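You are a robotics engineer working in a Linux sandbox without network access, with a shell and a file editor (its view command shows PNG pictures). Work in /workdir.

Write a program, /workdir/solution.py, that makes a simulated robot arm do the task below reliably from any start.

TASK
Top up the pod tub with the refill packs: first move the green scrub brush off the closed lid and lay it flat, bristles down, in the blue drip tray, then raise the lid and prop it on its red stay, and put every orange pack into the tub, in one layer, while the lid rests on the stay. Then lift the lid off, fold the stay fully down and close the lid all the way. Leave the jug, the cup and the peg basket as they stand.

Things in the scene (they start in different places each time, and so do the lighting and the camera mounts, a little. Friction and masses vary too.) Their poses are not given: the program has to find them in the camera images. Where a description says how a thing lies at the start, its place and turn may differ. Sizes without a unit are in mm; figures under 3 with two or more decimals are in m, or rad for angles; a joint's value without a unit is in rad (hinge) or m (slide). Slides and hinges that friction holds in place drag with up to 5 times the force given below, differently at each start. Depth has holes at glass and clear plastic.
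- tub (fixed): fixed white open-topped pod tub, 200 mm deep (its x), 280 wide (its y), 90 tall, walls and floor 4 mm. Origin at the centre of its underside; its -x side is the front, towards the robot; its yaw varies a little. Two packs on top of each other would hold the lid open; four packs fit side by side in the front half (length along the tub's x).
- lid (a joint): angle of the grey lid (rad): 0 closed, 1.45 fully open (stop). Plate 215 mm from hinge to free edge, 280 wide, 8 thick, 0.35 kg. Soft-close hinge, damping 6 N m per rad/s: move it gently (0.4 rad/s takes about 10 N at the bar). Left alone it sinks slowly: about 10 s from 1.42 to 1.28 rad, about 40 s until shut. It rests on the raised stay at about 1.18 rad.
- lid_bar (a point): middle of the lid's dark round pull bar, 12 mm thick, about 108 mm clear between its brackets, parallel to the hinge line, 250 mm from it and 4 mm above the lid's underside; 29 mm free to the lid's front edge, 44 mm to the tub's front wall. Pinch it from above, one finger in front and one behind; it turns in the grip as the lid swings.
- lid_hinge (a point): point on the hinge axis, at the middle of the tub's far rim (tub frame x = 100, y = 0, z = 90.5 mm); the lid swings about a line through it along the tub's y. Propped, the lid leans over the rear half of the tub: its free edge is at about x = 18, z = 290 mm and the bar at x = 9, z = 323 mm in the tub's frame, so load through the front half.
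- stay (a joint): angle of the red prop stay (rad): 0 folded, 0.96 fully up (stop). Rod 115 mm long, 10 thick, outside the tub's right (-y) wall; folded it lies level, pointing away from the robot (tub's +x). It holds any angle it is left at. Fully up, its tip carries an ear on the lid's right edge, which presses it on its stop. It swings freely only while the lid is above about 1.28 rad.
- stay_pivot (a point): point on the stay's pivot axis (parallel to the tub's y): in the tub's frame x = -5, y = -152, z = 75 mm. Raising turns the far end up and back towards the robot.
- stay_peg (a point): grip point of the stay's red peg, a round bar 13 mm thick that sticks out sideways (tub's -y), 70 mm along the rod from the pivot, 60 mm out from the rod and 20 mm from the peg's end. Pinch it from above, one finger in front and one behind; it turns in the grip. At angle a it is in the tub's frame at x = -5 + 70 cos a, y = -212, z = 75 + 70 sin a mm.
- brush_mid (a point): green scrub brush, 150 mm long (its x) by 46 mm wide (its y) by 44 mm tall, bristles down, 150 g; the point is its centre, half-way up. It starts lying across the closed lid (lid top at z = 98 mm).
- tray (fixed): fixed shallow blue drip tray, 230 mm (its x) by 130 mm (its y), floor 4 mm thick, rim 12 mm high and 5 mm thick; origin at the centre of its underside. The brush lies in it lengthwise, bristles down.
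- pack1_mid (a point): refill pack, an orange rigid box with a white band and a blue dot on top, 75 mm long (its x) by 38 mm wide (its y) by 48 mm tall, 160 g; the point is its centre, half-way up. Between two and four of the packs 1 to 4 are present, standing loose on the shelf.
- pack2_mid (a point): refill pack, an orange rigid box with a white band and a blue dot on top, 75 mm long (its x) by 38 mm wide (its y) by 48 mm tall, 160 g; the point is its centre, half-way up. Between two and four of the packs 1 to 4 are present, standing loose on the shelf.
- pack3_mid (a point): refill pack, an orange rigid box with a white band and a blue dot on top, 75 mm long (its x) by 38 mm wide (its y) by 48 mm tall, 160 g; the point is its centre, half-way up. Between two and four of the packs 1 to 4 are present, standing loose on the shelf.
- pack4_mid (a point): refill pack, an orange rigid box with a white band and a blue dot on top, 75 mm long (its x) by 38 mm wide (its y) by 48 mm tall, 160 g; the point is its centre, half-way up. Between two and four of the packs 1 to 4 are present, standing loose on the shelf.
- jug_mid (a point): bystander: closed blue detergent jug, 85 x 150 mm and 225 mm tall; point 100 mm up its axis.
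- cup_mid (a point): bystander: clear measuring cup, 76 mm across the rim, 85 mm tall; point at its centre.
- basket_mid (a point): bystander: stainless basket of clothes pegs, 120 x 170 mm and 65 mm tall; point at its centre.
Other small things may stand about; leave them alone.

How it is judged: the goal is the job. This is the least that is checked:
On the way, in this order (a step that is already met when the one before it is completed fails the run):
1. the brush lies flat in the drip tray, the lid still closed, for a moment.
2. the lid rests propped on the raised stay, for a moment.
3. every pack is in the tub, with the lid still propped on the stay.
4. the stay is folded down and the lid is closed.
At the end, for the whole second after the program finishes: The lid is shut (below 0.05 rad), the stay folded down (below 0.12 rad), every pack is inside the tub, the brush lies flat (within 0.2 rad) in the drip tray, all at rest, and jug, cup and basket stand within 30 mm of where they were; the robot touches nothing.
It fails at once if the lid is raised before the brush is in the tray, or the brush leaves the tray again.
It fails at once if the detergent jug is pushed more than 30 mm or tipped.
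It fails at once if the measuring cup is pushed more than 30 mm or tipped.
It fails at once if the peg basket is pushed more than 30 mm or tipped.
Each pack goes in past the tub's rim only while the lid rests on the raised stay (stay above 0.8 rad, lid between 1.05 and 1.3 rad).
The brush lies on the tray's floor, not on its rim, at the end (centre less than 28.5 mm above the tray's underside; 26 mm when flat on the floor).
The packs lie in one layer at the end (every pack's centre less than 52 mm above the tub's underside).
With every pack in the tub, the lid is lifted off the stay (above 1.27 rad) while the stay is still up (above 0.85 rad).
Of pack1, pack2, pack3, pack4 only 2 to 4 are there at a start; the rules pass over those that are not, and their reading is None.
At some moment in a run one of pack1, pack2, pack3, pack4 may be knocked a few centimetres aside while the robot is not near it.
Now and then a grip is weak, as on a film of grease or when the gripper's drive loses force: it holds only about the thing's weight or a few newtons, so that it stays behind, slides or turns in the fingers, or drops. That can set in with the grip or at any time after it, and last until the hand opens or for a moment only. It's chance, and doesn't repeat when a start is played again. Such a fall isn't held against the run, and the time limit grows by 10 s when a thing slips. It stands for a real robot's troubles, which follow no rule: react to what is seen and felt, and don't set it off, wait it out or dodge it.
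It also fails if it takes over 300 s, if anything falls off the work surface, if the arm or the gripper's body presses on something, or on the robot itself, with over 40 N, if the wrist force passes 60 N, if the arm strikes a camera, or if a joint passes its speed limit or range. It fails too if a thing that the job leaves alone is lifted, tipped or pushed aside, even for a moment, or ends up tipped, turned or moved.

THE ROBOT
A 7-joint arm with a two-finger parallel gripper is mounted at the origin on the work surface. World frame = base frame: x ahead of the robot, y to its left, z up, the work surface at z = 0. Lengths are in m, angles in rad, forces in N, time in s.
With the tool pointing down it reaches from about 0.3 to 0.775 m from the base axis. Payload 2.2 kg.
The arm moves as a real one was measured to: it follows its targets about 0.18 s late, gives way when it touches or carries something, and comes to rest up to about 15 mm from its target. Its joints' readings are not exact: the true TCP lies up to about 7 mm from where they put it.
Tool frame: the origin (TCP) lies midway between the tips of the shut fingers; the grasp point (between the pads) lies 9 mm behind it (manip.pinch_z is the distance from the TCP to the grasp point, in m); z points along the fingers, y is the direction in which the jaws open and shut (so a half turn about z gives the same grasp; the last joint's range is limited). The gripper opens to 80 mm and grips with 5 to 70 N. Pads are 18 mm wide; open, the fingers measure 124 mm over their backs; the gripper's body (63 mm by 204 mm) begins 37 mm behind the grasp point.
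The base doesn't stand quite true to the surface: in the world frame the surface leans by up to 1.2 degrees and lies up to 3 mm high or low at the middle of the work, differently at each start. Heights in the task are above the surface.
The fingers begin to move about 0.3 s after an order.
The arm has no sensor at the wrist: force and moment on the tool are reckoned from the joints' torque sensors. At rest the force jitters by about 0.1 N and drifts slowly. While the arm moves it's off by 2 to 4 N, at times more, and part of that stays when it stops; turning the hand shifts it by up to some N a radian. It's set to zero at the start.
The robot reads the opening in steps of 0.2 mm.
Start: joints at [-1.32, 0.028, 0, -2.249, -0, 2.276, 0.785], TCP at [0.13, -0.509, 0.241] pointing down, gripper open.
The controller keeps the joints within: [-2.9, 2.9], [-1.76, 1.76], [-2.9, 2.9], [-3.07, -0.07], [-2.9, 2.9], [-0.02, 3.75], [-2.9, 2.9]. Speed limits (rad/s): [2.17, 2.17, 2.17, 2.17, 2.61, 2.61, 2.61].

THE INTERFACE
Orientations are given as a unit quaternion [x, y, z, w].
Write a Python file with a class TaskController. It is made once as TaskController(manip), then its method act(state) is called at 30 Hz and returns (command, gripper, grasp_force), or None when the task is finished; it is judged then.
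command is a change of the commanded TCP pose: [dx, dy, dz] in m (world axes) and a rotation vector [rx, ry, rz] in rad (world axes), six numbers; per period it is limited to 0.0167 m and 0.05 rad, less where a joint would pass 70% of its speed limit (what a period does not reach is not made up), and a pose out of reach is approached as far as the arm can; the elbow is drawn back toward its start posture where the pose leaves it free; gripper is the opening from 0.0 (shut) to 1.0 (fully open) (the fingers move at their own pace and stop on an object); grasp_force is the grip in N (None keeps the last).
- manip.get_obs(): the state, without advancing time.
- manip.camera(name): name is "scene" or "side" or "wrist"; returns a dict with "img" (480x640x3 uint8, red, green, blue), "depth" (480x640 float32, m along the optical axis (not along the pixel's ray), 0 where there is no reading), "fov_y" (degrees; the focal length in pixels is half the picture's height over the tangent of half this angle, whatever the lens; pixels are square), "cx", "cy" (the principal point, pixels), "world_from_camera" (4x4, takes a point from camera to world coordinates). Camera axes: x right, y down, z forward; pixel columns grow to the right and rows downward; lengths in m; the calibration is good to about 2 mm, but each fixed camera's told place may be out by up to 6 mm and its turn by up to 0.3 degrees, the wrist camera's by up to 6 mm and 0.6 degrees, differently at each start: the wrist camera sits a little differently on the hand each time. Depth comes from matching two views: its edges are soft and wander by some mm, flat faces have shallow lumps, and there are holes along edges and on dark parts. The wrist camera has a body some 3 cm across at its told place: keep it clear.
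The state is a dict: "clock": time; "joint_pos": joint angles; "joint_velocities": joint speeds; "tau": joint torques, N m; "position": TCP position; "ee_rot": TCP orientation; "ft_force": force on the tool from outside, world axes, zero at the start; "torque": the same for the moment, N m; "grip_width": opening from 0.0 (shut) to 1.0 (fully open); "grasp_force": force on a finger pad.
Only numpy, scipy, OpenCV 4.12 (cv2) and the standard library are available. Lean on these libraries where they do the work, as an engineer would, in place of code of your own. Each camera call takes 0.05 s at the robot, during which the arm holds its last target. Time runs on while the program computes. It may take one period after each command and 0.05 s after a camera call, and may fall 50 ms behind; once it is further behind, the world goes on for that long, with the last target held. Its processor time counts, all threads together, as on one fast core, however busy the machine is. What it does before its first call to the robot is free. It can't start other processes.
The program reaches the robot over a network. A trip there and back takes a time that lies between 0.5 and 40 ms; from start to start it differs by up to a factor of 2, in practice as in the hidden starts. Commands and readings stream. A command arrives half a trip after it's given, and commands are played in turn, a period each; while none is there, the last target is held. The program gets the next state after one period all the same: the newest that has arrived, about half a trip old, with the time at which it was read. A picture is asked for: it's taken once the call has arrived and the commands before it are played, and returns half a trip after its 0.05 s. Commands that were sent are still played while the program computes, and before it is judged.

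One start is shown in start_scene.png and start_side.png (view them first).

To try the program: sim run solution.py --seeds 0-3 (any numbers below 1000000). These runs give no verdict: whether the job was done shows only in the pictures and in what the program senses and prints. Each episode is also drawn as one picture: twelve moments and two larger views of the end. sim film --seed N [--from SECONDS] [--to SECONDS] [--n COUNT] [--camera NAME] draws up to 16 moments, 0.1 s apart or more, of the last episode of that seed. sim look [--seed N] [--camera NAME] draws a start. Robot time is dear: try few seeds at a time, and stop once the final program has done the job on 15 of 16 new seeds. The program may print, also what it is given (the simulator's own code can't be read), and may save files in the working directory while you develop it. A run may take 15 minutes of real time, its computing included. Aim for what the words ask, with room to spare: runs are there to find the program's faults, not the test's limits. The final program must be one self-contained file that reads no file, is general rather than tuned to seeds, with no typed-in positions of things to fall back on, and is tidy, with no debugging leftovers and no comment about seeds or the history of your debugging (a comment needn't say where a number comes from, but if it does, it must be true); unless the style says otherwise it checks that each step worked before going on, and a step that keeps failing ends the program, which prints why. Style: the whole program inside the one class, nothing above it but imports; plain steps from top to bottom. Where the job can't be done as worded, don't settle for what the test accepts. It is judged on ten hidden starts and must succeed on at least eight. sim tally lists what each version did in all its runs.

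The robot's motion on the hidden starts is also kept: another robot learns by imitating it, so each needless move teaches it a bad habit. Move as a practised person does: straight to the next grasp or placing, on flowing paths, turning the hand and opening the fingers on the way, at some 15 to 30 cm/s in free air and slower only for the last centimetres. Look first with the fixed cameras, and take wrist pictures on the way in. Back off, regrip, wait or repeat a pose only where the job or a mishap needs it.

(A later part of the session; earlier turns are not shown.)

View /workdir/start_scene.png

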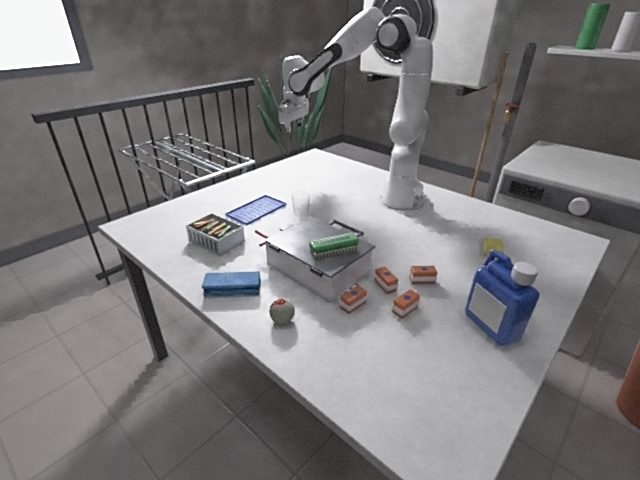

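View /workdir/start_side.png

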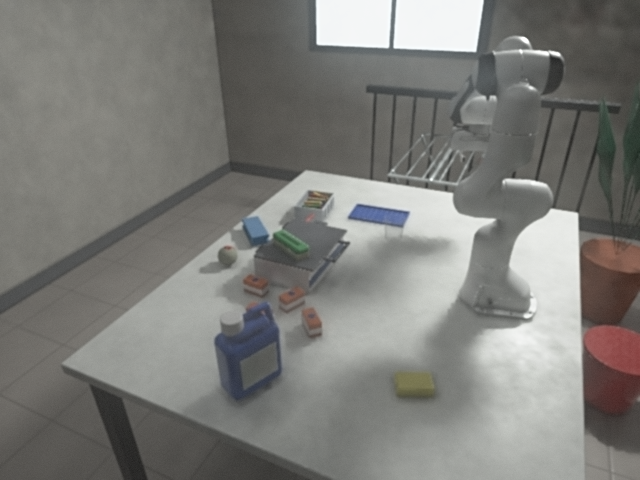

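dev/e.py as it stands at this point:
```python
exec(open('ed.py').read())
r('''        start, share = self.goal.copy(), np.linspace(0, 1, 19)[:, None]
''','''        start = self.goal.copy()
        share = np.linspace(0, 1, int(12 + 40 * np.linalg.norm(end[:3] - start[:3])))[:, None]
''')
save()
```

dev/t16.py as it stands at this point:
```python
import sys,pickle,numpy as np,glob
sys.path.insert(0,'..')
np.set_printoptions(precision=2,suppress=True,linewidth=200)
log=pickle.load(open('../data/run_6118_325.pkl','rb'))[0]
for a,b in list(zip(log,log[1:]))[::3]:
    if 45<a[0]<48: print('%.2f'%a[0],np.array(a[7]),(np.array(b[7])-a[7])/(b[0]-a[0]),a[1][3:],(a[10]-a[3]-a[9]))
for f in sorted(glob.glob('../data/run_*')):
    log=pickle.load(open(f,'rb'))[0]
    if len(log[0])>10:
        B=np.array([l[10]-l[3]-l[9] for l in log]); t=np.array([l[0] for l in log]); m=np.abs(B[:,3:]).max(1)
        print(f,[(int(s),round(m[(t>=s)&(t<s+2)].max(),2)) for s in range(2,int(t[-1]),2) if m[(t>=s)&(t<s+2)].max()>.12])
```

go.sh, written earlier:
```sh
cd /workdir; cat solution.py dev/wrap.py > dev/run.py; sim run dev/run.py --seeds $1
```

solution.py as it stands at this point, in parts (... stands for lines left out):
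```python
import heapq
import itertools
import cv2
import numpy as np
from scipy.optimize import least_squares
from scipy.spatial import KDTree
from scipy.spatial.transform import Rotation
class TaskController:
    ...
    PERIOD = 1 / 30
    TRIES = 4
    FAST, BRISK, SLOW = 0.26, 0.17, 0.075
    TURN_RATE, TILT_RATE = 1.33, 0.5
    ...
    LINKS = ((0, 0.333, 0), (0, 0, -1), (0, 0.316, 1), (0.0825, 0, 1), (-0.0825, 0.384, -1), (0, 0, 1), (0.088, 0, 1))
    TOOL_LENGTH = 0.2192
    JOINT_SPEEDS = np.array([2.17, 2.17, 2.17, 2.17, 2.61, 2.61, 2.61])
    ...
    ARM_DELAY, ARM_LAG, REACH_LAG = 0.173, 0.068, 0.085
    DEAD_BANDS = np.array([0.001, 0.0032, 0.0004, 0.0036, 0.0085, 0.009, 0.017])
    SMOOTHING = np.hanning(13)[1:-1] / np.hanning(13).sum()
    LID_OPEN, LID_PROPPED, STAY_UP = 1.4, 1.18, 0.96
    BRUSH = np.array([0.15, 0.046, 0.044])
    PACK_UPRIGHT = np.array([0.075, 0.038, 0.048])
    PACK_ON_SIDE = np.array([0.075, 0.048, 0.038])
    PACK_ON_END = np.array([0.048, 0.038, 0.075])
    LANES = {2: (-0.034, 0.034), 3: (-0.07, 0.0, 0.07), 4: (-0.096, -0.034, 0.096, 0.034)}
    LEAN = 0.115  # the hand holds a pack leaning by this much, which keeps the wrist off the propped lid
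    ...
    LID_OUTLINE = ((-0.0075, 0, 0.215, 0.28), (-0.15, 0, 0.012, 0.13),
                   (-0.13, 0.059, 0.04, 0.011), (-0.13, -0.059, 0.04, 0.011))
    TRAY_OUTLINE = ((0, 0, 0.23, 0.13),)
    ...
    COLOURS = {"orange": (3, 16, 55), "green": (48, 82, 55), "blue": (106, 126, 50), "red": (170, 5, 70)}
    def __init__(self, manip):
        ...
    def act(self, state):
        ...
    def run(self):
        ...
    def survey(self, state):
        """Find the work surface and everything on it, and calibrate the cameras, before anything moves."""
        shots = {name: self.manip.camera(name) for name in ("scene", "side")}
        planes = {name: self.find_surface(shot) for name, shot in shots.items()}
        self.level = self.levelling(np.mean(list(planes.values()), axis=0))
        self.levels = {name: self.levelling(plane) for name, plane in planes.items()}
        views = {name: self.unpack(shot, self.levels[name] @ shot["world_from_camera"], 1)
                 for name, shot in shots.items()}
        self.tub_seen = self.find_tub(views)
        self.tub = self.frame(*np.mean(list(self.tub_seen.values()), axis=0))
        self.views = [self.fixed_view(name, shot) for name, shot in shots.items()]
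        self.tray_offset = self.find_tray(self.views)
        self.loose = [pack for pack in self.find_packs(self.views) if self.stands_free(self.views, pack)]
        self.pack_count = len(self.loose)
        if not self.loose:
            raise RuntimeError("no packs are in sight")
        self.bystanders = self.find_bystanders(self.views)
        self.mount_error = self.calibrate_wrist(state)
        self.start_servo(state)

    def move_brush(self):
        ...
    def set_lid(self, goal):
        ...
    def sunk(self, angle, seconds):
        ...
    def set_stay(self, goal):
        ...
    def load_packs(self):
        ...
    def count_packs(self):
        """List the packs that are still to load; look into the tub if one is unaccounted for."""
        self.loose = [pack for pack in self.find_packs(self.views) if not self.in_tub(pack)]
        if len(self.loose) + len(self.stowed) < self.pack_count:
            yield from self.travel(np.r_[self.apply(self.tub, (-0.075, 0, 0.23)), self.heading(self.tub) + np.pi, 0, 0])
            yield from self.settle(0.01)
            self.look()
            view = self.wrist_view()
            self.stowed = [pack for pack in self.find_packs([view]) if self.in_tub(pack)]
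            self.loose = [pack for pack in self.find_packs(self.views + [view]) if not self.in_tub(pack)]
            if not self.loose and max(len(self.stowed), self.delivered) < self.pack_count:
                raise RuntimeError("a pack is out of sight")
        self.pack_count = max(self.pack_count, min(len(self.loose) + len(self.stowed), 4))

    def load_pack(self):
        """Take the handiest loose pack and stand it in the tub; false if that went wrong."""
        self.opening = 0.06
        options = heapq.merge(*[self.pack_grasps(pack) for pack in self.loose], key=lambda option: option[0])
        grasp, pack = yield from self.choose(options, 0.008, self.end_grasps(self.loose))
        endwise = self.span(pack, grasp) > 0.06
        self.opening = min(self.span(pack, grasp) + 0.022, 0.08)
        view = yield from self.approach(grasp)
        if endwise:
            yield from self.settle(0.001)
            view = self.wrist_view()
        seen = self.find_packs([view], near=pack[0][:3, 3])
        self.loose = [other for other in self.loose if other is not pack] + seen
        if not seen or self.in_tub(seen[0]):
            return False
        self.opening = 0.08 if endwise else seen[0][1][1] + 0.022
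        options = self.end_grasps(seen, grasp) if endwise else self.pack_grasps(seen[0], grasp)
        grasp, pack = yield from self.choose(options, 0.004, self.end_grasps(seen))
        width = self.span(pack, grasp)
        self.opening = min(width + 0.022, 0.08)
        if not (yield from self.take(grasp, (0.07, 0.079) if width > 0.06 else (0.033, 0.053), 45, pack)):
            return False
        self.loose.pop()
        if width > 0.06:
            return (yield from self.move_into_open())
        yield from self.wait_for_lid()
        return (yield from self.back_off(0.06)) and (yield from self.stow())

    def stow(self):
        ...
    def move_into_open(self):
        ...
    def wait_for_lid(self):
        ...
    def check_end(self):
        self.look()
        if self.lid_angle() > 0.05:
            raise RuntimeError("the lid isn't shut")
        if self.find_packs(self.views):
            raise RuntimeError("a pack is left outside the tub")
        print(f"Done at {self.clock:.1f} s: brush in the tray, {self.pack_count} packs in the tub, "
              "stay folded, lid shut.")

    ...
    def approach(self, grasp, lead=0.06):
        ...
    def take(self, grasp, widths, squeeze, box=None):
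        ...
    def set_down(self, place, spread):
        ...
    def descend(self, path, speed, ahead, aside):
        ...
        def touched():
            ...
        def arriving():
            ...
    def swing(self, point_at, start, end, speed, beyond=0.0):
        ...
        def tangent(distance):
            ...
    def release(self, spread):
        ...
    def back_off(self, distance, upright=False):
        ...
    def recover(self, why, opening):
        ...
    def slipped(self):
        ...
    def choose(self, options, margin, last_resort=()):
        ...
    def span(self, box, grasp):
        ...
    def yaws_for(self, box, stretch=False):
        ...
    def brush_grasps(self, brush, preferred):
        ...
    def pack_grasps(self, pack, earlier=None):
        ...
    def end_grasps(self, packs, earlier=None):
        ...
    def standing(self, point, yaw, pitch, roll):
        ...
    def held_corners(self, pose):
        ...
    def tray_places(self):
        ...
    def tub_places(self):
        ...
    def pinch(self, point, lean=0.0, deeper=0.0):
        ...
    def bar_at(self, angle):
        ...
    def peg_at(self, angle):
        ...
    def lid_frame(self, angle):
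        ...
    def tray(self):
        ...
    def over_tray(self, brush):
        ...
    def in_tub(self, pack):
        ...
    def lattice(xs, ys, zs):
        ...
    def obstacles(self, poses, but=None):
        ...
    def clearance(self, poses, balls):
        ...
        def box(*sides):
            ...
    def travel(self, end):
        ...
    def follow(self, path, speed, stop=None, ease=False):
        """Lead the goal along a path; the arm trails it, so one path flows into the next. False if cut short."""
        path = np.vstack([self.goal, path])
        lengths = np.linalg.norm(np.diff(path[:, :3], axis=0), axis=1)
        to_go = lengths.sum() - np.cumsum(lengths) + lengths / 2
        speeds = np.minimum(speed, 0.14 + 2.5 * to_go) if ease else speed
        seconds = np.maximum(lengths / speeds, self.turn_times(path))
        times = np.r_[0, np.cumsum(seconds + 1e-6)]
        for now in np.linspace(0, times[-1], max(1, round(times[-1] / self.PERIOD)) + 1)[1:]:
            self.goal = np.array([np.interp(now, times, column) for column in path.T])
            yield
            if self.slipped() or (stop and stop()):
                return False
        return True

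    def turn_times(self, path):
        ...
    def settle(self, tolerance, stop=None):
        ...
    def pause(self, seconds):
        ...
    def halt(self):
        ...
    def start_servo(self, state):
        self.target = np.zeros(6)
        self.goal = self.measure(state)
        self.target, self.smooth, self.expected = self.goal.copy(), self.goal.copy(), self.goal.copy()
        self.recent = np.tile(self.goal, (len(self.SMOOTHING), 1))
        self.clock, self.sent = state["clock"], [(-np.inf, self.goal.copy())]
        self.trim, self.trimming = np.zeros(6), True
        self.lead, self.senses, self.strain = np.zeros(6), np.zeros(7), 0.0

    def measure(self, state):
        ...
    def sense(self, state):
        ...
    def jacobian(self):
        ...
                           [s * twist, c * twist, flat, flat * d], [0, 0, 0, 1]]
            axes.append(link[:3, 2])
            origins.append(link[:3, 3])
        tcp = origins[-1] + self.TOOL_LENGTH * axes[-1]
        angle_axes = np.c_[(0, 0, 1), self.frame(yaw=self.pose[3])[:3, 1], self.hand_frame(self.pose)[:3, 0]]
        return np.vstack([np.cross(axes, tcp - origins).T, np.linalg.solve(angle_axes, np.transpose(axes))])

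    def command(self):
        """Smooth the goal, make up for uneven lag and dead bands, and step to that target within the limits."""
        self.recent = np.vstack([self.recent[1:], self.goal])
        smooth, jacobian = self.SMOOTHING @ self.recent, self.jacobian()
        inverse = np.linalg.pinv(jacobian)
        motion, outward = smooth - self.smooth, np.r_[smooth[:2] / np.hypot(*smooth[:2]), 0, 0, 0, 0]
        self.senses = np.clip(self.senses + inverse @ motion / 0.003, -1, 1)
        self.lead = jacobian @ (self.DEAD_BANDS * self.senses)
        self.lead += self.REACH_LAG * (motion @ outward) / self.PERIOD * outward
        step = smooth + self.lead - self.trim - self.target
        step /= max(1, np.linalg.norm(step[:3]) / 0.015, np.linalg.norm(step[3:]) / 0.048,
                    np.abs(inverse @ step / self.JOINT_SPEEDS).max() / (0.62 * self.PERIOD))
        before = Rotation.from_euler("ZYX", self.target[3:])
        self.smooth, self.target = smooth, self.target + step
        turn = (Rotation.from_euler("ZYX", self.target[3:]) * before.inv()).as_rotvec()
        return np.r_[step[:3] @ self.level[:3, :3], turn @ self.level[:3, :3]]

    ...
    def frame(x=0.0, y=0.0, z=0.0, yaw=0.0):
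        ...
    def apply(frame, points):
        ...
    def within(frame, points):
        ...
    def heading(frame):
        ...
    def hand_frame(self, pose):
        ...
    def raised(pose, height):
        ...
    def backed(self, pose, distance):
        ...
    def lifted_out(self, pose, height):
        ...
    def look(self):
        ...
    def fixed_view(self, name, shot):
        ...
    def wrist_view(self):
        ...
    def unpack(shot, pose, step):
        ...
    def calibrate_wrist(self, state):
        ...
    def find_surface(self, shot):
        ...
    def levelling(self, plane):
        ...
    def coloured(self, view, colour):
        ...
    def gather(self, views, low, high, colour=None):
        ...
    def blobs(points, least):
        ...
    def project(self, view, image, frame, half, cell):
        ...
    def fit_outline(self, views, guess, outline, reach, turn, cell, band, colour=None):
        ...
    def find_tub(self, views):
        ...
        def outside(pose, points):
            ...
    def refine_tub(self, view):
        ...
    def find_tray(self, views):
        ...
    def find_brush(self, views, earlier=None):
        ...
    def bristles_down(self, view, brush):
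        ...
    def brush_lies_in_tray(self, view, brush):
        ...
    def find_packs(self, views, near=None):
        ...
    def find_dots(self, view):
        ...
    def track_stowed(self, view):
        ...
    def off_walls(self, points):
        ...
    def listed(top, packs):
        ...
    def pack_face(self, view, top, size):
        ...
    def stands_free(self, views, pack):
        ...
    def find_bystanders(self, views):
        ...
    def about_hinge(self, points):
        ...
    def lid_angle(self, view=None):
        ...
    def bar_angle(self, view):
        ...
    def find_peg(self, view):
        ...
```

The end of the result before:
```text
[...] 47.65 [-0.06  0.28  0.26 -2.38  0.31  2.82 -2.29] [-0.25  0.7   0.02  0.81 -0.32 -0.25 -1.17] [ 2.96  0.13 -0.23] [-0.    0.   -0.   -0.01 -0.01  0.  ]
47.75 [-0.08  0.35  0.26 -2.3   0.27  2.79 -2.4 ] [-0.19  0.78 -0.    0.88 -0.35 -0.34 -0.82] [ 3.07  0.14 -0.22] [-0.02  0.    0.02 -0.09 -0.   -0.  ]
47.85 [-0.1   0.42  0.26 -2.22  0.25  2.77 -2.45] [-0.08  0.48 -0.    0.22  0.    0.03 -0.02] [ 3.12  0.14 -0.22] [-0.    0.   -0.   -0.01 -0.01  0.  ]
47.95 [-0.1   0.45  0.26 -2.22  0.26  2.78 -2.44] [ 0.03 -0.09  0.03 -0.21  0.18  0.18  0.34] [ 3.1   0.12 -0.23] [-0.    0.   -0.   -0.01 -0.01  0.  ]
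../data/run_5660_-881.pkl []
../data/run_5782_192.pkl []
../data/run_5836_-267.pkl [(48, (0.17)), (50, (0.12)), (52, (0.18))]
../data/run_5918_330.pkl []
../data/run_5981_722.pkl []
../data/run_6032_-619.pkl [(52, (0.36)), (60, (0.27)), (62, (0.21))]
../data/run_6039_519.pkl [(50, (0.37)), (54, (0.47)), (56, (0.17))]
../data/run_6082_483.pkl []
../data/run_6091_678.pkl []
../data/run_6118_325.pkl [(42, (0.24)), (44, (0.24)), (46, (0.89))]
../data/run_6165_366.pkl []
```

```bash
cd /workdir/dev && cat > e.py <<'E'
exec(open('ed.py').read())
between('''        for now in np.linspace(0, times[-1]''','''            yield
            if self.slipped() or (stop''','''        now, tick = 0.0, times[-1] / max(1, round(times[-1] / self.PERIOD))

        def pose_at(time):
            return np.array([np.interp(time, times, column) for column in path.T])

        while now < times[-1] - 1e-9:
            # Where a joint can't keep up the goal waits for it, or the hand would cut the next corner.
            now += tick / max(self.periods_for(pose_at(now + tick) - self.goal), 1 + 0.25 * self.backlog)
            self.goal = pose_at(now)
''')
r('''        inverse = np.linalg.pinv(jacobian)
''','''        self.inverse = np.linalg.pinv(jacobian)
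''')
r("self.senses + inverse @ motion","self.senses + self.inverse @ motion")
between('''        step /= max(1,''','''        before = Rotation''','''        self.backlog = max(0, self.periods_for(step) - 1)
        step /= 1 + self.backlog
''')
r('''    def command(self):''','''    def periods_for(self, step):
        """How many periods a step of the pose takes within the limits of the command and of the joints."""
        return max(np.linalg.norm(step[:3]) / 0.015, np.linalg.norm(step[3:]) / 0.048,
                   np.abs(self.inverse @ step / self.JOINT_SPEEDS).max() / (0.62 * self.PERIOD))

    def command(self):''')
r('''np.zeros(6), np.zeros(7), 0.0
''','''np.zeros(6), np.zeros(7), 0.0
        self.inverse, self.backlog = np.zeros((7, 6)), 0.0
''')
between('''        self.loose = [pack for pack in self.find_packs(self.views) if not self.in_tub(pack)]
        if len''','''    def load_pack(self)''','''        self.loose = self.packs_on_shelf()
        if len(self.loose) + len(self.stowed) < self.pack_count:
            yield from self.travel(np.r_[self.apply(self.tub, (-0.075, 0, 0.23)), self.heading(self.tub) + np.pi, 0, 0])
            yield from self.settle(0.01)
            self.look()
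            seen, self.loose = self.find_packs([self.wrist_view()]), self.packs_on_shelf()
            self.stowed = [pack for pack in seen if self.in_tub(pack)]
            self.loose += [pack for pack in seen if not self.in_tub(pack) and not self.listed(pack[0], self.loose)]
            if not self.loose and max(len(self.stowed), self.delivered) < self.first_count:
                raise RuntimeError("a pack is out of sight")
        self.pack_count = int(np.clip(len(self.loose) + len(self.stowed), self.first_count, 4))

    def packs_on_shelf(self):
        """The packs that the fixed cameras see outside the tub."""
        return [pack for pack in self.find_packs(self.views)
                if (np.abs(self.within(self.tub, pack[0][:3, 3])[:2]) > (0.1, 0.14)).any()]

''')
r("self.pack_count = len(self.loose)\n","self.pack_count = self.first_count = len(self.loose)\n")
r("        if self.find_packs(self.views):\n","        if self.packs_on_shelf():\n")
save()
E
python3 e.py; cd ..;  awk 'length>120{print FNR": "length}' solution.py; sh dev/go.sh 215,206 | grep -vE ' lid [0-9-]|peg|packs \['; cd dev; python3 t16.py | grep run_ | sed 's/np.float64//g'
```

```text
seed 215: ran (73.43 s, 0.28 s of it while the program computed)
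  peaks (forces smoothed over 0.04 s; joint_speed as a share of its limit): {'wrist_N': 15.77, 'joint_speed': 0.71}
  printed:
    3.4 tub moved [  4.1 -13.5  10.3] -0.016
    5.1 take True [-22.6 -34.4 123. ] [0.7 0.  0. ] err [ 3.7 -0.1 -3. ] [-0.001  0.005 -0.005] w 45.6
    7.9 set True [ -97.5 -323.1   24.9] [-0.14  0.    0.  ] err [ 2.2 -1.3  3.6] dF [ 0.9  0.3 -0.5]
    10.4 tub moved [-2.7  4.2  1.6] 0.024
    11.8 take True [-150.    -0.    81.5] [-1.5  0.   0. ] err [-0.8  0.2  0.6] [-0.008 -0.002  0.004] w 11.2
    15.8 swing True 0.000>1.40 [ 55.7  -3.  332.6] trim [-3.  1. -1.] Fmax 20.0 end [-9.8 -0.8  3.2]
    19.8 take True [  64.9 -212.    69.2] [-1.5  0.   0.2] err [-0.6 -0.2  0.4] [-0.003  0.009 -0.002] w 12.4
    21.5 swing True 0.070>0.96 [  32.8 -212.   129.5] trim [-6.  3.  1.] Fmax 20.4 end [12.1  3.4 -8.6]
    22.4 count 3 3 0 [([-132.6, 390.4, 47.5], 0.048), ([-41.3, 283.3, 46.9], 0.048), ([-168.4, 153.5, 47.2], 0.048)]
    27.9 take True [-46.4 283.   31.9] [2.85 0.12 0.  ] err [ 1.9  1.  -0.1] [0.004 0.004 0.002] w 37.6
    32.1 set True [-40.1 -63.   42.6] [3.21 0.17 0.21] err [2.3 0.6 2.4] dF [-2.1  0.3 -1.4]
    32.8 count 3 2 1 [([-133.5, 390.2, 45.7], 0.048), ([-168.8, 155.9, 46.1], 0.048)]
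    36.6 take True [-133.4  389.2   31.8] [3.58 0.12 0.  ] err [1.3 0.7 0.6] [-0.001  0.003  0.004] w 37.3
    40.4 set True [-41.4  -4.   38.2] [3.21 0.12 0.  ] err [3.9 0.8 2.7] dF [0.4 0.1 0.8]
    41.0 count 3 1 2 [([-170.2, 152.3, 46.9], 0.048)]
    45.0 take True [-175.7  157.7   26.1] [ 1.51  0.12 -0.4 ] err [ 1.3  0.1 -1.7] [-0.001 -0.003  0.002] w 44.4
    49.4 set True [-43.2  83.3  39.3] [ 3.21  0.12 -0.21] err [3.1 0.6 1.7] dF [-1.2  0.7  0.3]
    50.1 count 3 0 3 []
    55.6 take True [  7.2   0.  313.2] [-1.5  0.   0. ] err [ 1.   1.2 -0.3] [-0.008  0.004 -0.001] w 11.2
    56.9 swing True 1.174>1.40 [ 60.2   0.6 327.9] trim [ 10.  -5. -14.] Fmax 13.8 end [-6.   2.3 -4.3]
    60.8 take True [  34.5 -212.   124.5] [-1.5  0.   0.2] err [ 0.2 -0.1  0.8] [-0.001  0.007  0.003] w 12.4
    62.4 swing True 0.960>0.00 [  64.9 -212.1   63.3] trim [ -1.  -5. -11.] Fmax 14.2 end [-2.1  0.1 12.8]
    67.1 take True [ 32.5  -0.  322.4] [-1.5  0.   0. ] err [-1.7 -1.3  0.8] [ 0.    -0.009  0.002] w 11.2
    70.7 swing True 1.281>-0.01 [-150.6    1.9   87.1] trim [ 13.  -9. -15.] Fmax 17.4 end [1.3 0.3 9.7]
    Done at 71.9 s: brush in the tray, 3 packs in the tub, stay folded, lid shut.
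    file 6118_325
seed 206: ran (87.54 s, 0.5 s of it while the program computed)
  peaks (forces smoothed over 0.04 s; joint_speed as a share of its limit): {'wrist_N': 19.02, 'joint_speed': 0.7}
  printed:
    3.9 tub moved [15.3 -3.4  1.3] 0.007
    5.5 take True [-11.3  45.2 122.2] [1.59 0.   0.  ] err [ 1.1 -0.6 -0.9] [ 0.008  0.008 -0.002] w 45.6
    6.1 s: the brush isn't in the tray; looking again.
    8.3 tub moved [ 1.2 -0.7  0.3] 0.004
    10.0 take True [ -8.7  39.4 121.7] [1.56 0.   0.  ] err [1.3 0.5 0.3] [-0.003 -0.    -0.001] w 45.6
    13.8 set True [   0.6 -513.4   27.9] [0.24 0.   0.  ] err [ 3.6 -0.8  2.8] dF [-1.7  1.2  0.4]
    17.0 tub moved [-7.   0.3  0.4] -0.007
    18.5 take True [-150.    -0.    81.5] [-1.6  0.   0. ] err [-1.  -0.1  0.7] [-0.001  0.001  0.003] w 11.2
    22.4 swing True 0.000>1.40 [ 56.   -5.9 332.8] trim [-5. -2.  0.] Fmax 20.0 end [-12.2  -1.3  10.8]
    26.4 take True [  64.9 -212.    68.2] [-1.6  0.   0.2] err [-0.3  0.1 -1. ] [-0.003  0.007 -0.003] w 12.4
    28.2 swing True 0.054>0.96 [  33.2 -211.8  127.2] trim [-6.  2.  1.] Fmax 29.6 end [ 18.6  -0.5 -12.6]
    29.1 count 4 4 0 [([-149.3, 167.2, 45.1], 0.048), ([68.2, 212.3, 46.0], 0.048), ([-55.7, 300.5, 46.0], 0.048), ([-173.6, 86.9, 45.5], 0.048)]
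    35.1 take True [ 67.2 212.   33.8] [1.71 0.12 0.  ] err [2.6 0.8 1.8] [ 0.003  0.009 -0.007] w 37.3
    39.1 set True [-35.  -88.6  42.7] [3.11 0.12 0.21] err [2.4 1.  1.5] dF [-1.4  3.5 -0.2]
    39.8 count 4 3 1 [([-151.9, 169.8, 44.6], 0.048), ([-55.1, 300.4, 45.8], 0.048), ([-175.7, 90.1, 43.3], 0.048)]
    43.4 take True [-178.2   81.    32.5] [2.96 0.12 0.  ] err [ 1.5  0.8 -2.3] [0.003 0.002 0.003] w 37.6
    46.5 set True [-33.5 -30.9  37. ] [3.11 0.12 0.1 ] err [3.8 0.1 2.6] dF [-0.8 -1.1 -0.9]
    47.2 count 4 2 2 [([-150.7, 170.3, 45.3], 0.048), ([-55.4, 297.9, 46.7], 0.048)]
    50.6 take True [-58.2 295.4  29. ] [1.74 0.12 0.27] err [ 0.9  2.8 -0.2] [-0.005 -0.009  0.004] w 41.5
    54.0 set True [-37.3  77.5  38.5] [ 3.11  0.12 -0.21] err [2.5 1.4 1.8] dF [ 0.5 -0.7  1.1]
    54.7 count 4 1 3 [([-151.1, 169.6, 45.2], 0.048)]
    59.5 take True [-153.5  170.8   27.6] [ 1.06  0.12 -0.4 ] err [-1.6 -0.3  0.3] [ 0.004 -0.005  0.007] w 43.4
    63.8 set True [-41.7  29.6  42.1] [3.11 0.12 0.  ] err [3.6 0.8 1.6] dF [-1.2 -1.  -1.4]
    64.4 count 4 0 4 [([-69.1, -82.8, 50.4], 0.048)]
    69.8 take True [  7.5  -0.  313.3] [-1.6  0.   0. ] err [0.8 0.1 0.2] [-0.009 -0.    -0.001] w 11.2
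    71.2 swing True 1.176>1.40 [ 59.7  -0.8 328.7] trim [ 3. 16. -6.] Fmax 10.2 end [-6.9  0.8 -0.3]
    75.0 take True [  34.4 -212.   123.5] [-1.6  0.   0.2] err [ 0.5  0.  -0.2] [-0.001  0.006  0.   ] w 12.4
    76.7 swing True 0.960>0.00 [  65.3 -211.8   60.5] trim [-6. 15. -3.] Fmax 7.8 end [2.6 1.7 4. ]
    81.2 take True [ 32.1  -0.  322.3] [-1.6  0.   0. ] err [ 1.2 -0.4 -1.4] [-0.    -0.006 -0.   ] w 11.2
    84.8 swing True 1.280>-0.01 [-150.6    4.8   86.1] trim [ 3. 14. -6.] Fmax 15.5 end [1.1 0.7 6. ]
    Done at 86.0 s: brush in the tray, 4 packs in the tub, stay folded, lid shut.
    file 5562_1111
seed 206 drawn, picture: /workdir/pics/film_103_206.png
seed 215 drawn, picture: /workdir/pics/film_103_215.png
2 run
../data/run_5562_1111.pkl []
../data/run_5660_-881.pkl []
../data/run_5782_192.pkl []
../data/run_5836_-267.pkl [(48, (0.17)), (50, (0.12)), (52, (0.18))]
../data/run_5918_330.pkl []
../data/run_5981_722.pkl []
../data/run_6032_-619.pkl [(52, (0.36)), (60, (0.27)), (62, (0.21))]
../data/run_6039_519.pkl [(50, (0.37)), (54, (0.47)), (56, (0.17))]
../data/run_6082_483.pkl []
../data/run_6091_678.pkl []
../data/run_6118_325.pkl [(42, (0.17)), (46, (0.24))]
../data/run_6165_366.pkl []
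```

```bash
cd /workdir; python3 - <<'E'
import pickle
log=pickle.load(open('data/run_5562_1111.pkl','rb'))[0]
print([round(l[6]) for l in log if 5.4<l[0]<6.2])
E
sim run solution.py --seeds 217-220 | grep -v drawn
```

```text
[0, 0, 40, 40, 40, 40, 40, 40, 17, 11, 10, 9, 9, 9, 9, 9, 9, 9, 9, 9, 0, 0, 0, 0]
seed 217: ran (73.78 s, 0.23 s of it while the program computed)
  peaks (forces smoothed over 0.04 s; joint_speed as a share of its limit): {'wrist_N': 16.22, 'joint_speed': 0.69}
  printed:
    Done at 72.3 s: brush in the tray, 3 packs in the tub, stay folded, lid shut.
seed 218: ran (95.73 s, 0.24 s of it while the program computed)
  peaks (forces smoothed over 0.04 s; joint_speed as a share of its limit): {'wrist_N': 16.97, 'joint_speed': 0.69}
  printed:
    48.1 s: a pack didn't get into the tub; looking again.
    64.8 s: a pack didn't get into the tub; looking again.
    Done at 94.2 s: brush in the tray, 3 packs in the tub, stay folded, lid shut.
seed 219: ran (98.12 s, 0.29 s of it while the program computed)
  peaks (forces smoothed over 0.04 s; joint_speed as a share of its limit): {'wrist_N': 17.66, 'joint_speed': 0.67}
  printed:
    55.0 s: a pack didn't get into the tub; looking again.
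    Stopped at 96.8 s: there is no free way for the hand.
seed 220: ran (66.66 s, 0.23 s of it while the program computed)
  peaks (forces smoothed over 0.04 s; joint_speed as a share of its limit): {'wrist_N': 16.78, 'joint_speed': 0.63}
  printed:
    Done at 65.2 s: brush in the tray, 2 packs in the tub, stay folded, lid shut.
4 run
```

```bash
cd /workdir; sim film --seed 219 --from 82 --to 98 --n 16 --camera wrist; sim film --seed 219 --from 52 --to 82 --n 16 --camera wrist; sim film --seed 218 --from 44 --to 72 --n 16 --camera wrist; ls -t pics | head -8
```

```text
picture: /workdir/pics/part_12_219.png
picture: /workdir/pics/part_13_219.png
picture: /workdir/pics/part_14_218.png
part_14_218.png
part_13_219.png
part_12_219.png
film_107_220.png
film_107_219.png
film_107_218.png
film_107_217.png
film_103_215.png
```

View /workdir/pics/film_107_219.png

View /workdir/pics/part_12_219.png

View /workdir/pics/part_13_219.png

View /workdir/pics/part_14_218.png

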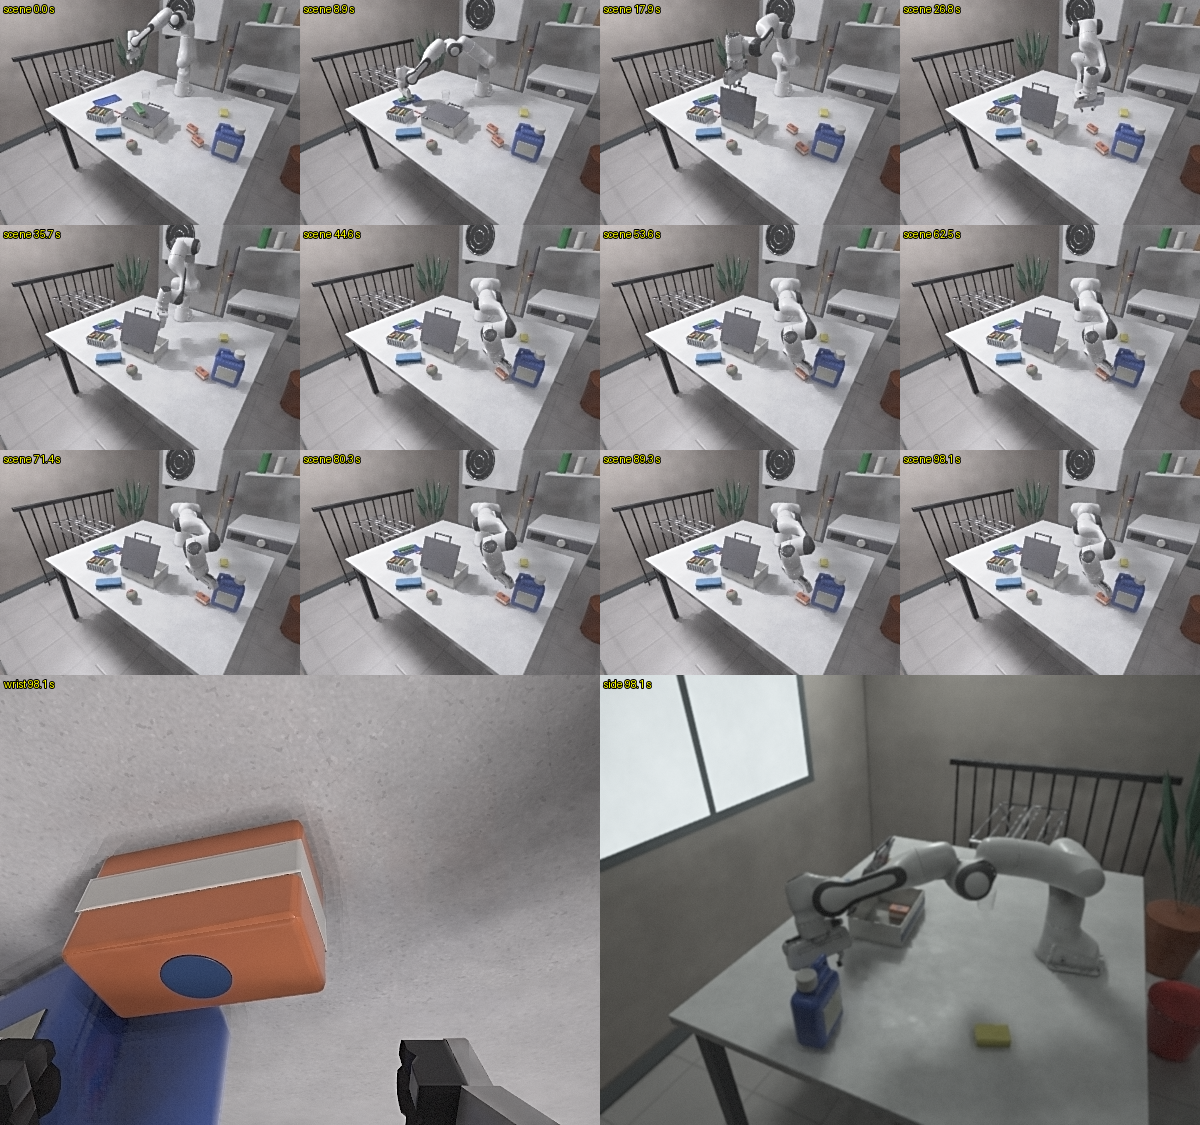

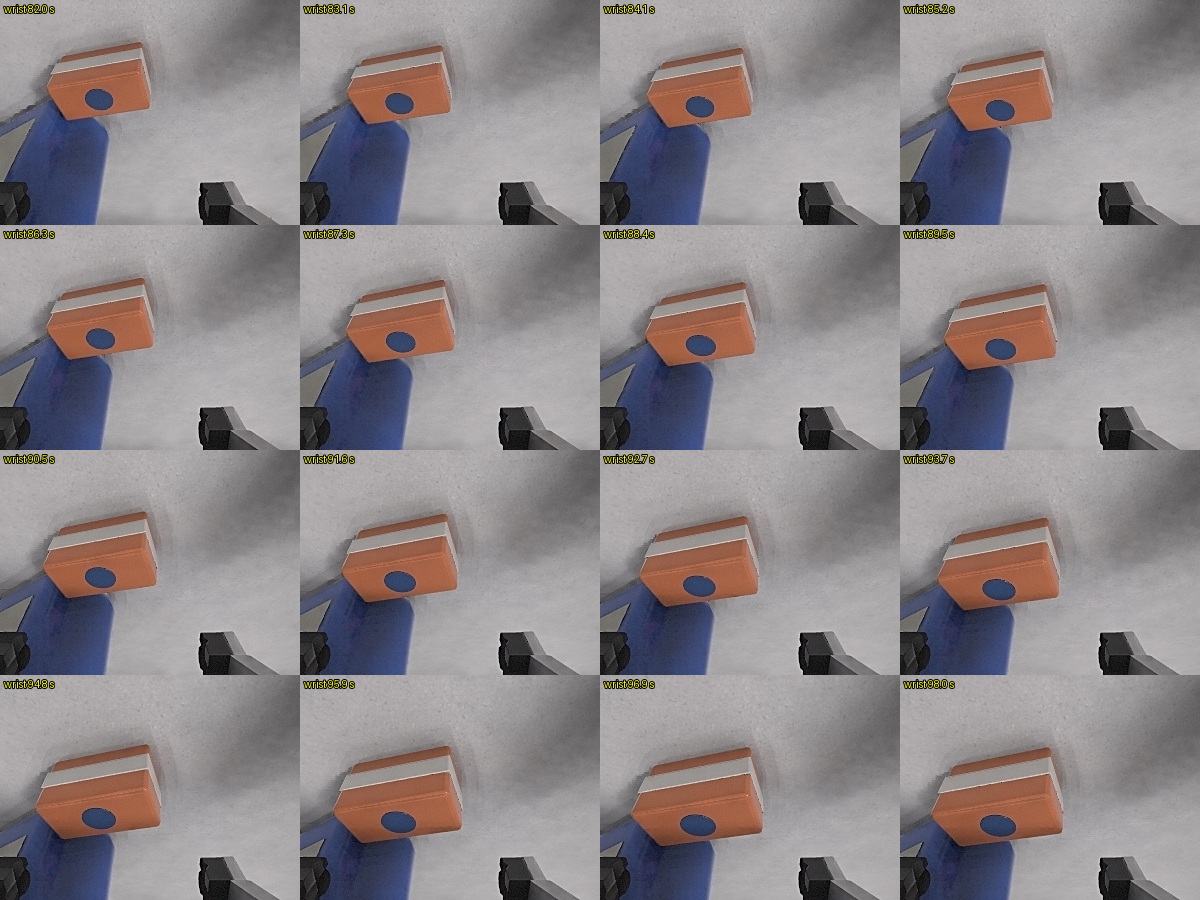

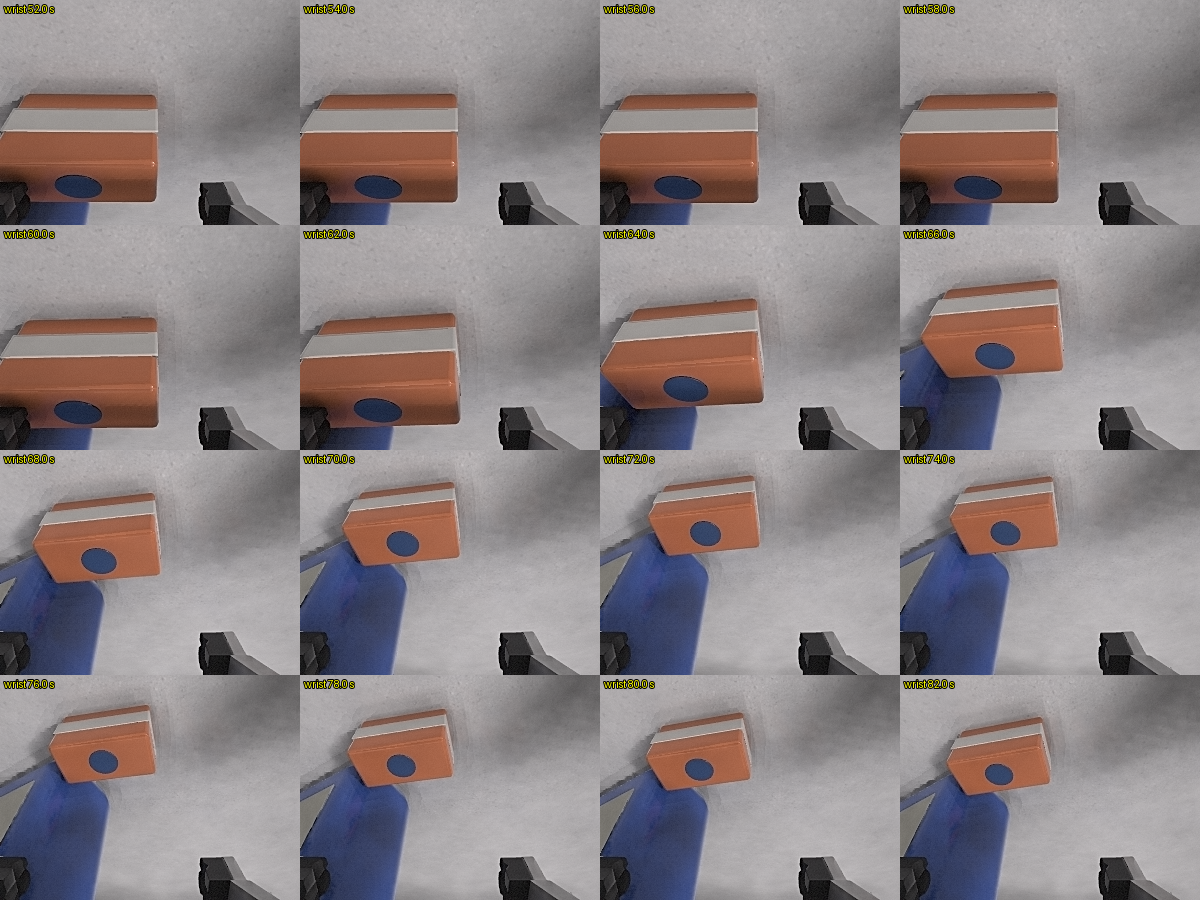

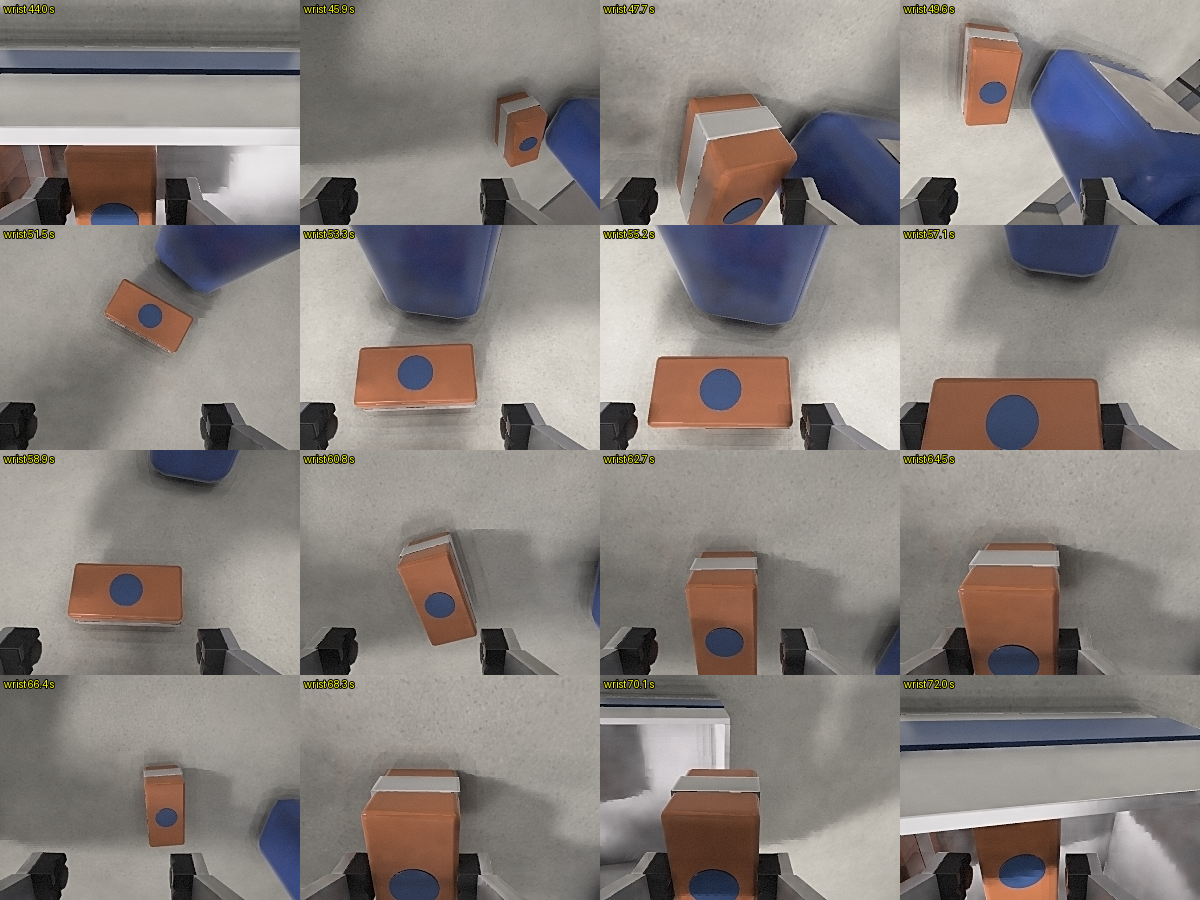

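```bash
cd /workdir; cat > dev/inj3.py <<'E'

Base2=TaskController
class TaskController(Base2):
    def act(s,st):
        if st['clock']>50:
            def g():
                return
                yield
            s.job=g()
        return super().act(st)
E
cat solution.py dev/wrap.py dev/inj3.py > dev/run.py; sim run dev/run.py --seeds 218,219 | grep -vE ' lid [0-9-]|peg|swing'; sim tally | tail -12
```

```text
seed 218: ran (51.4 s, 0.38 s of it while the program computed)
  peaks (forces smoothed over 0.04 s; joint_speed as a share of its limit): {'wrist_N': 16.97, 'joint_speed': 0.64}
  printed:
    3.6 tub moved [ 12.1 -13.4   2.3] 0.001
    5.3 take True [ -2.1  37.6 122.2] [-1.02  0.    0.  ] err [ 0.9 -0.9 -3.1] [-0.002 -0.014 -0.006] w 45.6
    9.2 set True [-177.8 -516.    25.5] [0. 0. 0.] err [ 2.8 -1.2  2.4] dF [ 1.9 -1.   2.1]
    12.4 tub moved [-5.2  3.2  0. ] 0.012
    13.8 take True [-150.     0.    81.5] [-1.53  0.    0.  ] err [-0.   0.3  0.4] [-0.001  0.     0.006] w 11.2
    21.8 take True [  63.7 -212.    66.9] [-1.53  0.    0.2 ] err [ 0.3 -0.2  0.1] [-0.003  0.007  0.001] w 12.4
    24.5 count 3 3 0 [([-18.9, 301.9, 49.3], 0.048), ([-139.9, 365.5, 49.1], 0.048), ([-24.8, 448.4, 48.8], 0.048)]
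    27.9   packs [([-15.8, 303.7, 47.4], -1.7, 0.048)] near [-18.9 301.9  49.3]
    29.4 take True [-15.8 303.7  33.4] [1.48 0.12 0.  ] err [2.  1.2 0.7] [ 0.003  0.003 -0.004] w 37.6
    34.4 set True [-36.2 -62.8  41.3] [3.18 0.12 0.21] err [3.4 0.7 1.4] dF [ 0.9 -0.8  1.5]
    35.1   packs [([-32.2, -63.8, 51.7], -0.03, 0.048)] near [-36.2 -62.8  41.3]
    35.1 count 3 2 1 [([-141.0, 364.2, 46.5], 0.048), ([-24.4, 447.5, 49.1], 0.048)]
    37.4   packs [([-137.6, 368.0, 46.3], 1.42, 0.048)] near [-141.   364.2   46.5]
    38.9 take True [-137.6  368.    32.3] [1.45 0.12 0.  ] err [0.5 2.  0.7] [-0.002 -0.004  0.002] w 37.6
    42.8 set True [-37.2  -0.   38.4] [3.18 0.12 0.  ] err [2.7 0.4 2.4] dF [-3.7  0.8  0.4]
    43.4   packs [([-32.8, 0.5, 51.6], -0.02, 0.048)] near [-37.2  -0.   38.4]
    43.4 count 3 1 2 [([-24.7, 448.1, 49.5], 0.048)]
    45.6   packs [([-33.5, 448.5, 46.9], 0.62, 0.048)] near [-24.7 448.1  49.5]
    46.6 take False [-33.5 448.5  28.1] [ 3.79  0.42 -0.4 ] err [ 1.2 -9.  10.8] [0.007 0.008 0.001] w 60.1
    46.6 s: a pack didn't get into the tub; looking again.
    47.6 count 3 1 2 [([-22.2, 450.6, 48.9], 0.048), ([-37.8, -10.9, 48.0], 0.048)]
    48.5   packs [([-30.6, 454.2, 47.3], 0.53, 0.048)] near [-22.2 450.6  48.9]
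    file 5813_409
seed 219: ran (51.36 s, 0.32 s of it while the program computed)
  peaks (forces smoothed over 0.04 s; joint_speed as a share of its limit): {'wrist_N': 17.32, 'joint_speed': 0.67}
  printed:
    3.6 tub moved [11.3 -7.8  5.4] 0.006
    5.3 take True [ -3.5 -46.2 123.2] [1.13 0.   0.  ] err [ 1.3 -0.7 -3.3] [-0.001  0.008 -0.003] w 45.6
    8.7 set True [ -95.9 -492.    24.8] [-0.25  0.    0.  ] err [ 2.9 -1.3  3.2] dF [-1.5 -0.5 -1.2]
    11.8 tub moved [-5.6  1.   1.4] 0.017
    13.3 take True [-150.     0.    81.5] [-1.47  0.    0.  ] err [-0.4  0.6  0.3] [-0.007  0.     0.007] w 11.2
    21.2 take True [  65.8 -212.    65.1] [-1.47  0.    0.2 ] err [-0.1 -0.5 -0.1] [-0.003  0.01  -0.002] w 12.4
    23.9 count 2 2 0 [([-114.1, 323.8, 44.3], 0.048), ([29.8, 440.1, 48.2], 0.048)]
    27.1   packs [([-113.4, 326.6, 46.6], 1.21, 0.048)] near [-114.1  323.8   44.3]
    28.6 take True [-113.4  326.6   32.6] [1.31 0.12 0.  ] err [ 0.8 -0.1  0.8] [-0.003  0.004 -0.01 ] w 37.3
    33.8 set True [-35.  -30.5  40.2] [3.24 0.12 0.1 ] err [3.5 0.2 1.4] dF [-1.3  1.2 -0.5]
    34.4   packs [([-33.0, -31.7, 51.1], -0.02, 0.048)] near [-35.  -30.5  40.2]
    34.4 count 2 1 1 [([30.7, 442.0, 48.1], 0.048)]
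    39.5   packs [([32.4, 438.8, 46.2], 1.13, 0.048)] near [ 30.7 442.   48.1]
    file 6040_583
seed 218 drawn, picture: /workdir/pics/film_109_218.png
seed 219 drawn, picture: /workdir/pics/film_109_219.png
2 run
version 10, dev/run.py: 1 runs, on seeds 202; peak wrist force 16 N, highest fall 4 mm, largest shift of a thing to be left alone 0 mm
version 11, dev/run.py: 2 runs, on seeds 102,202; peak wrist force 25 N, highest fall 13 mm, largest shift of a thing to be left alone 0 mm
version 12, dev/run.py: 2 runs, on seeds 202-203; peak wrist force 25 N, highest fall 4 mm, largest shift of a thing to be left alone 0 mm
version 13, solution.py: 4 runs, on seeds 204-207; peak wrist force 19 N, highest fall 16 mm, largest shift of a thing to be left alone 0 mm
version 14, dev/cap2.py: 24 runs, on seeds 206,300-322; peak wrist force 0 N, highest fall 0 mm, largest shift of a thing to be left alone 0 mm
version 15, solution.py: 8 runs, on seeds 206,208-214; peak wrist force 46 N, highest fall 12 mm, largest shift of a thing to be left alone 0 mm
version 16, dev/run.py: 2 runs, on seeds 211,213; peak wrist force 50 N, highest fall 11 mm, largest shift of a thing to be left alone 0 mm
version 17, solution.py: 4 runs, on seeds 211,213,215-216; peak wrist force 18 N, highest fall 8 mm, largest shift of a thing to be left alone 0 mm
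version 18, dev/run.py: 1 runs, on seeds 215; peak wrist force 16 N, highest fall 28 mm, largest shift of a thing to be left alone 0 mm
version 19, dev/run.py: 2 runs, on seeds 206,215; peak wrist force 19 N, highest fall 2 mm, largest shift of a thing to be left alone 0 mm
version 20, solution.py as it stands: 4 runs, on seeds 217-220; peak wrist force 18 N, highest fall 1 mm, largest shift of a thing to be left alone 0 mm
version 21, dev/run.py: 2 runs, on seeds 218-219; peak wrist force 17 N, highest fall 0 mm, largest shift of a thing to be left alone 0 mm
```

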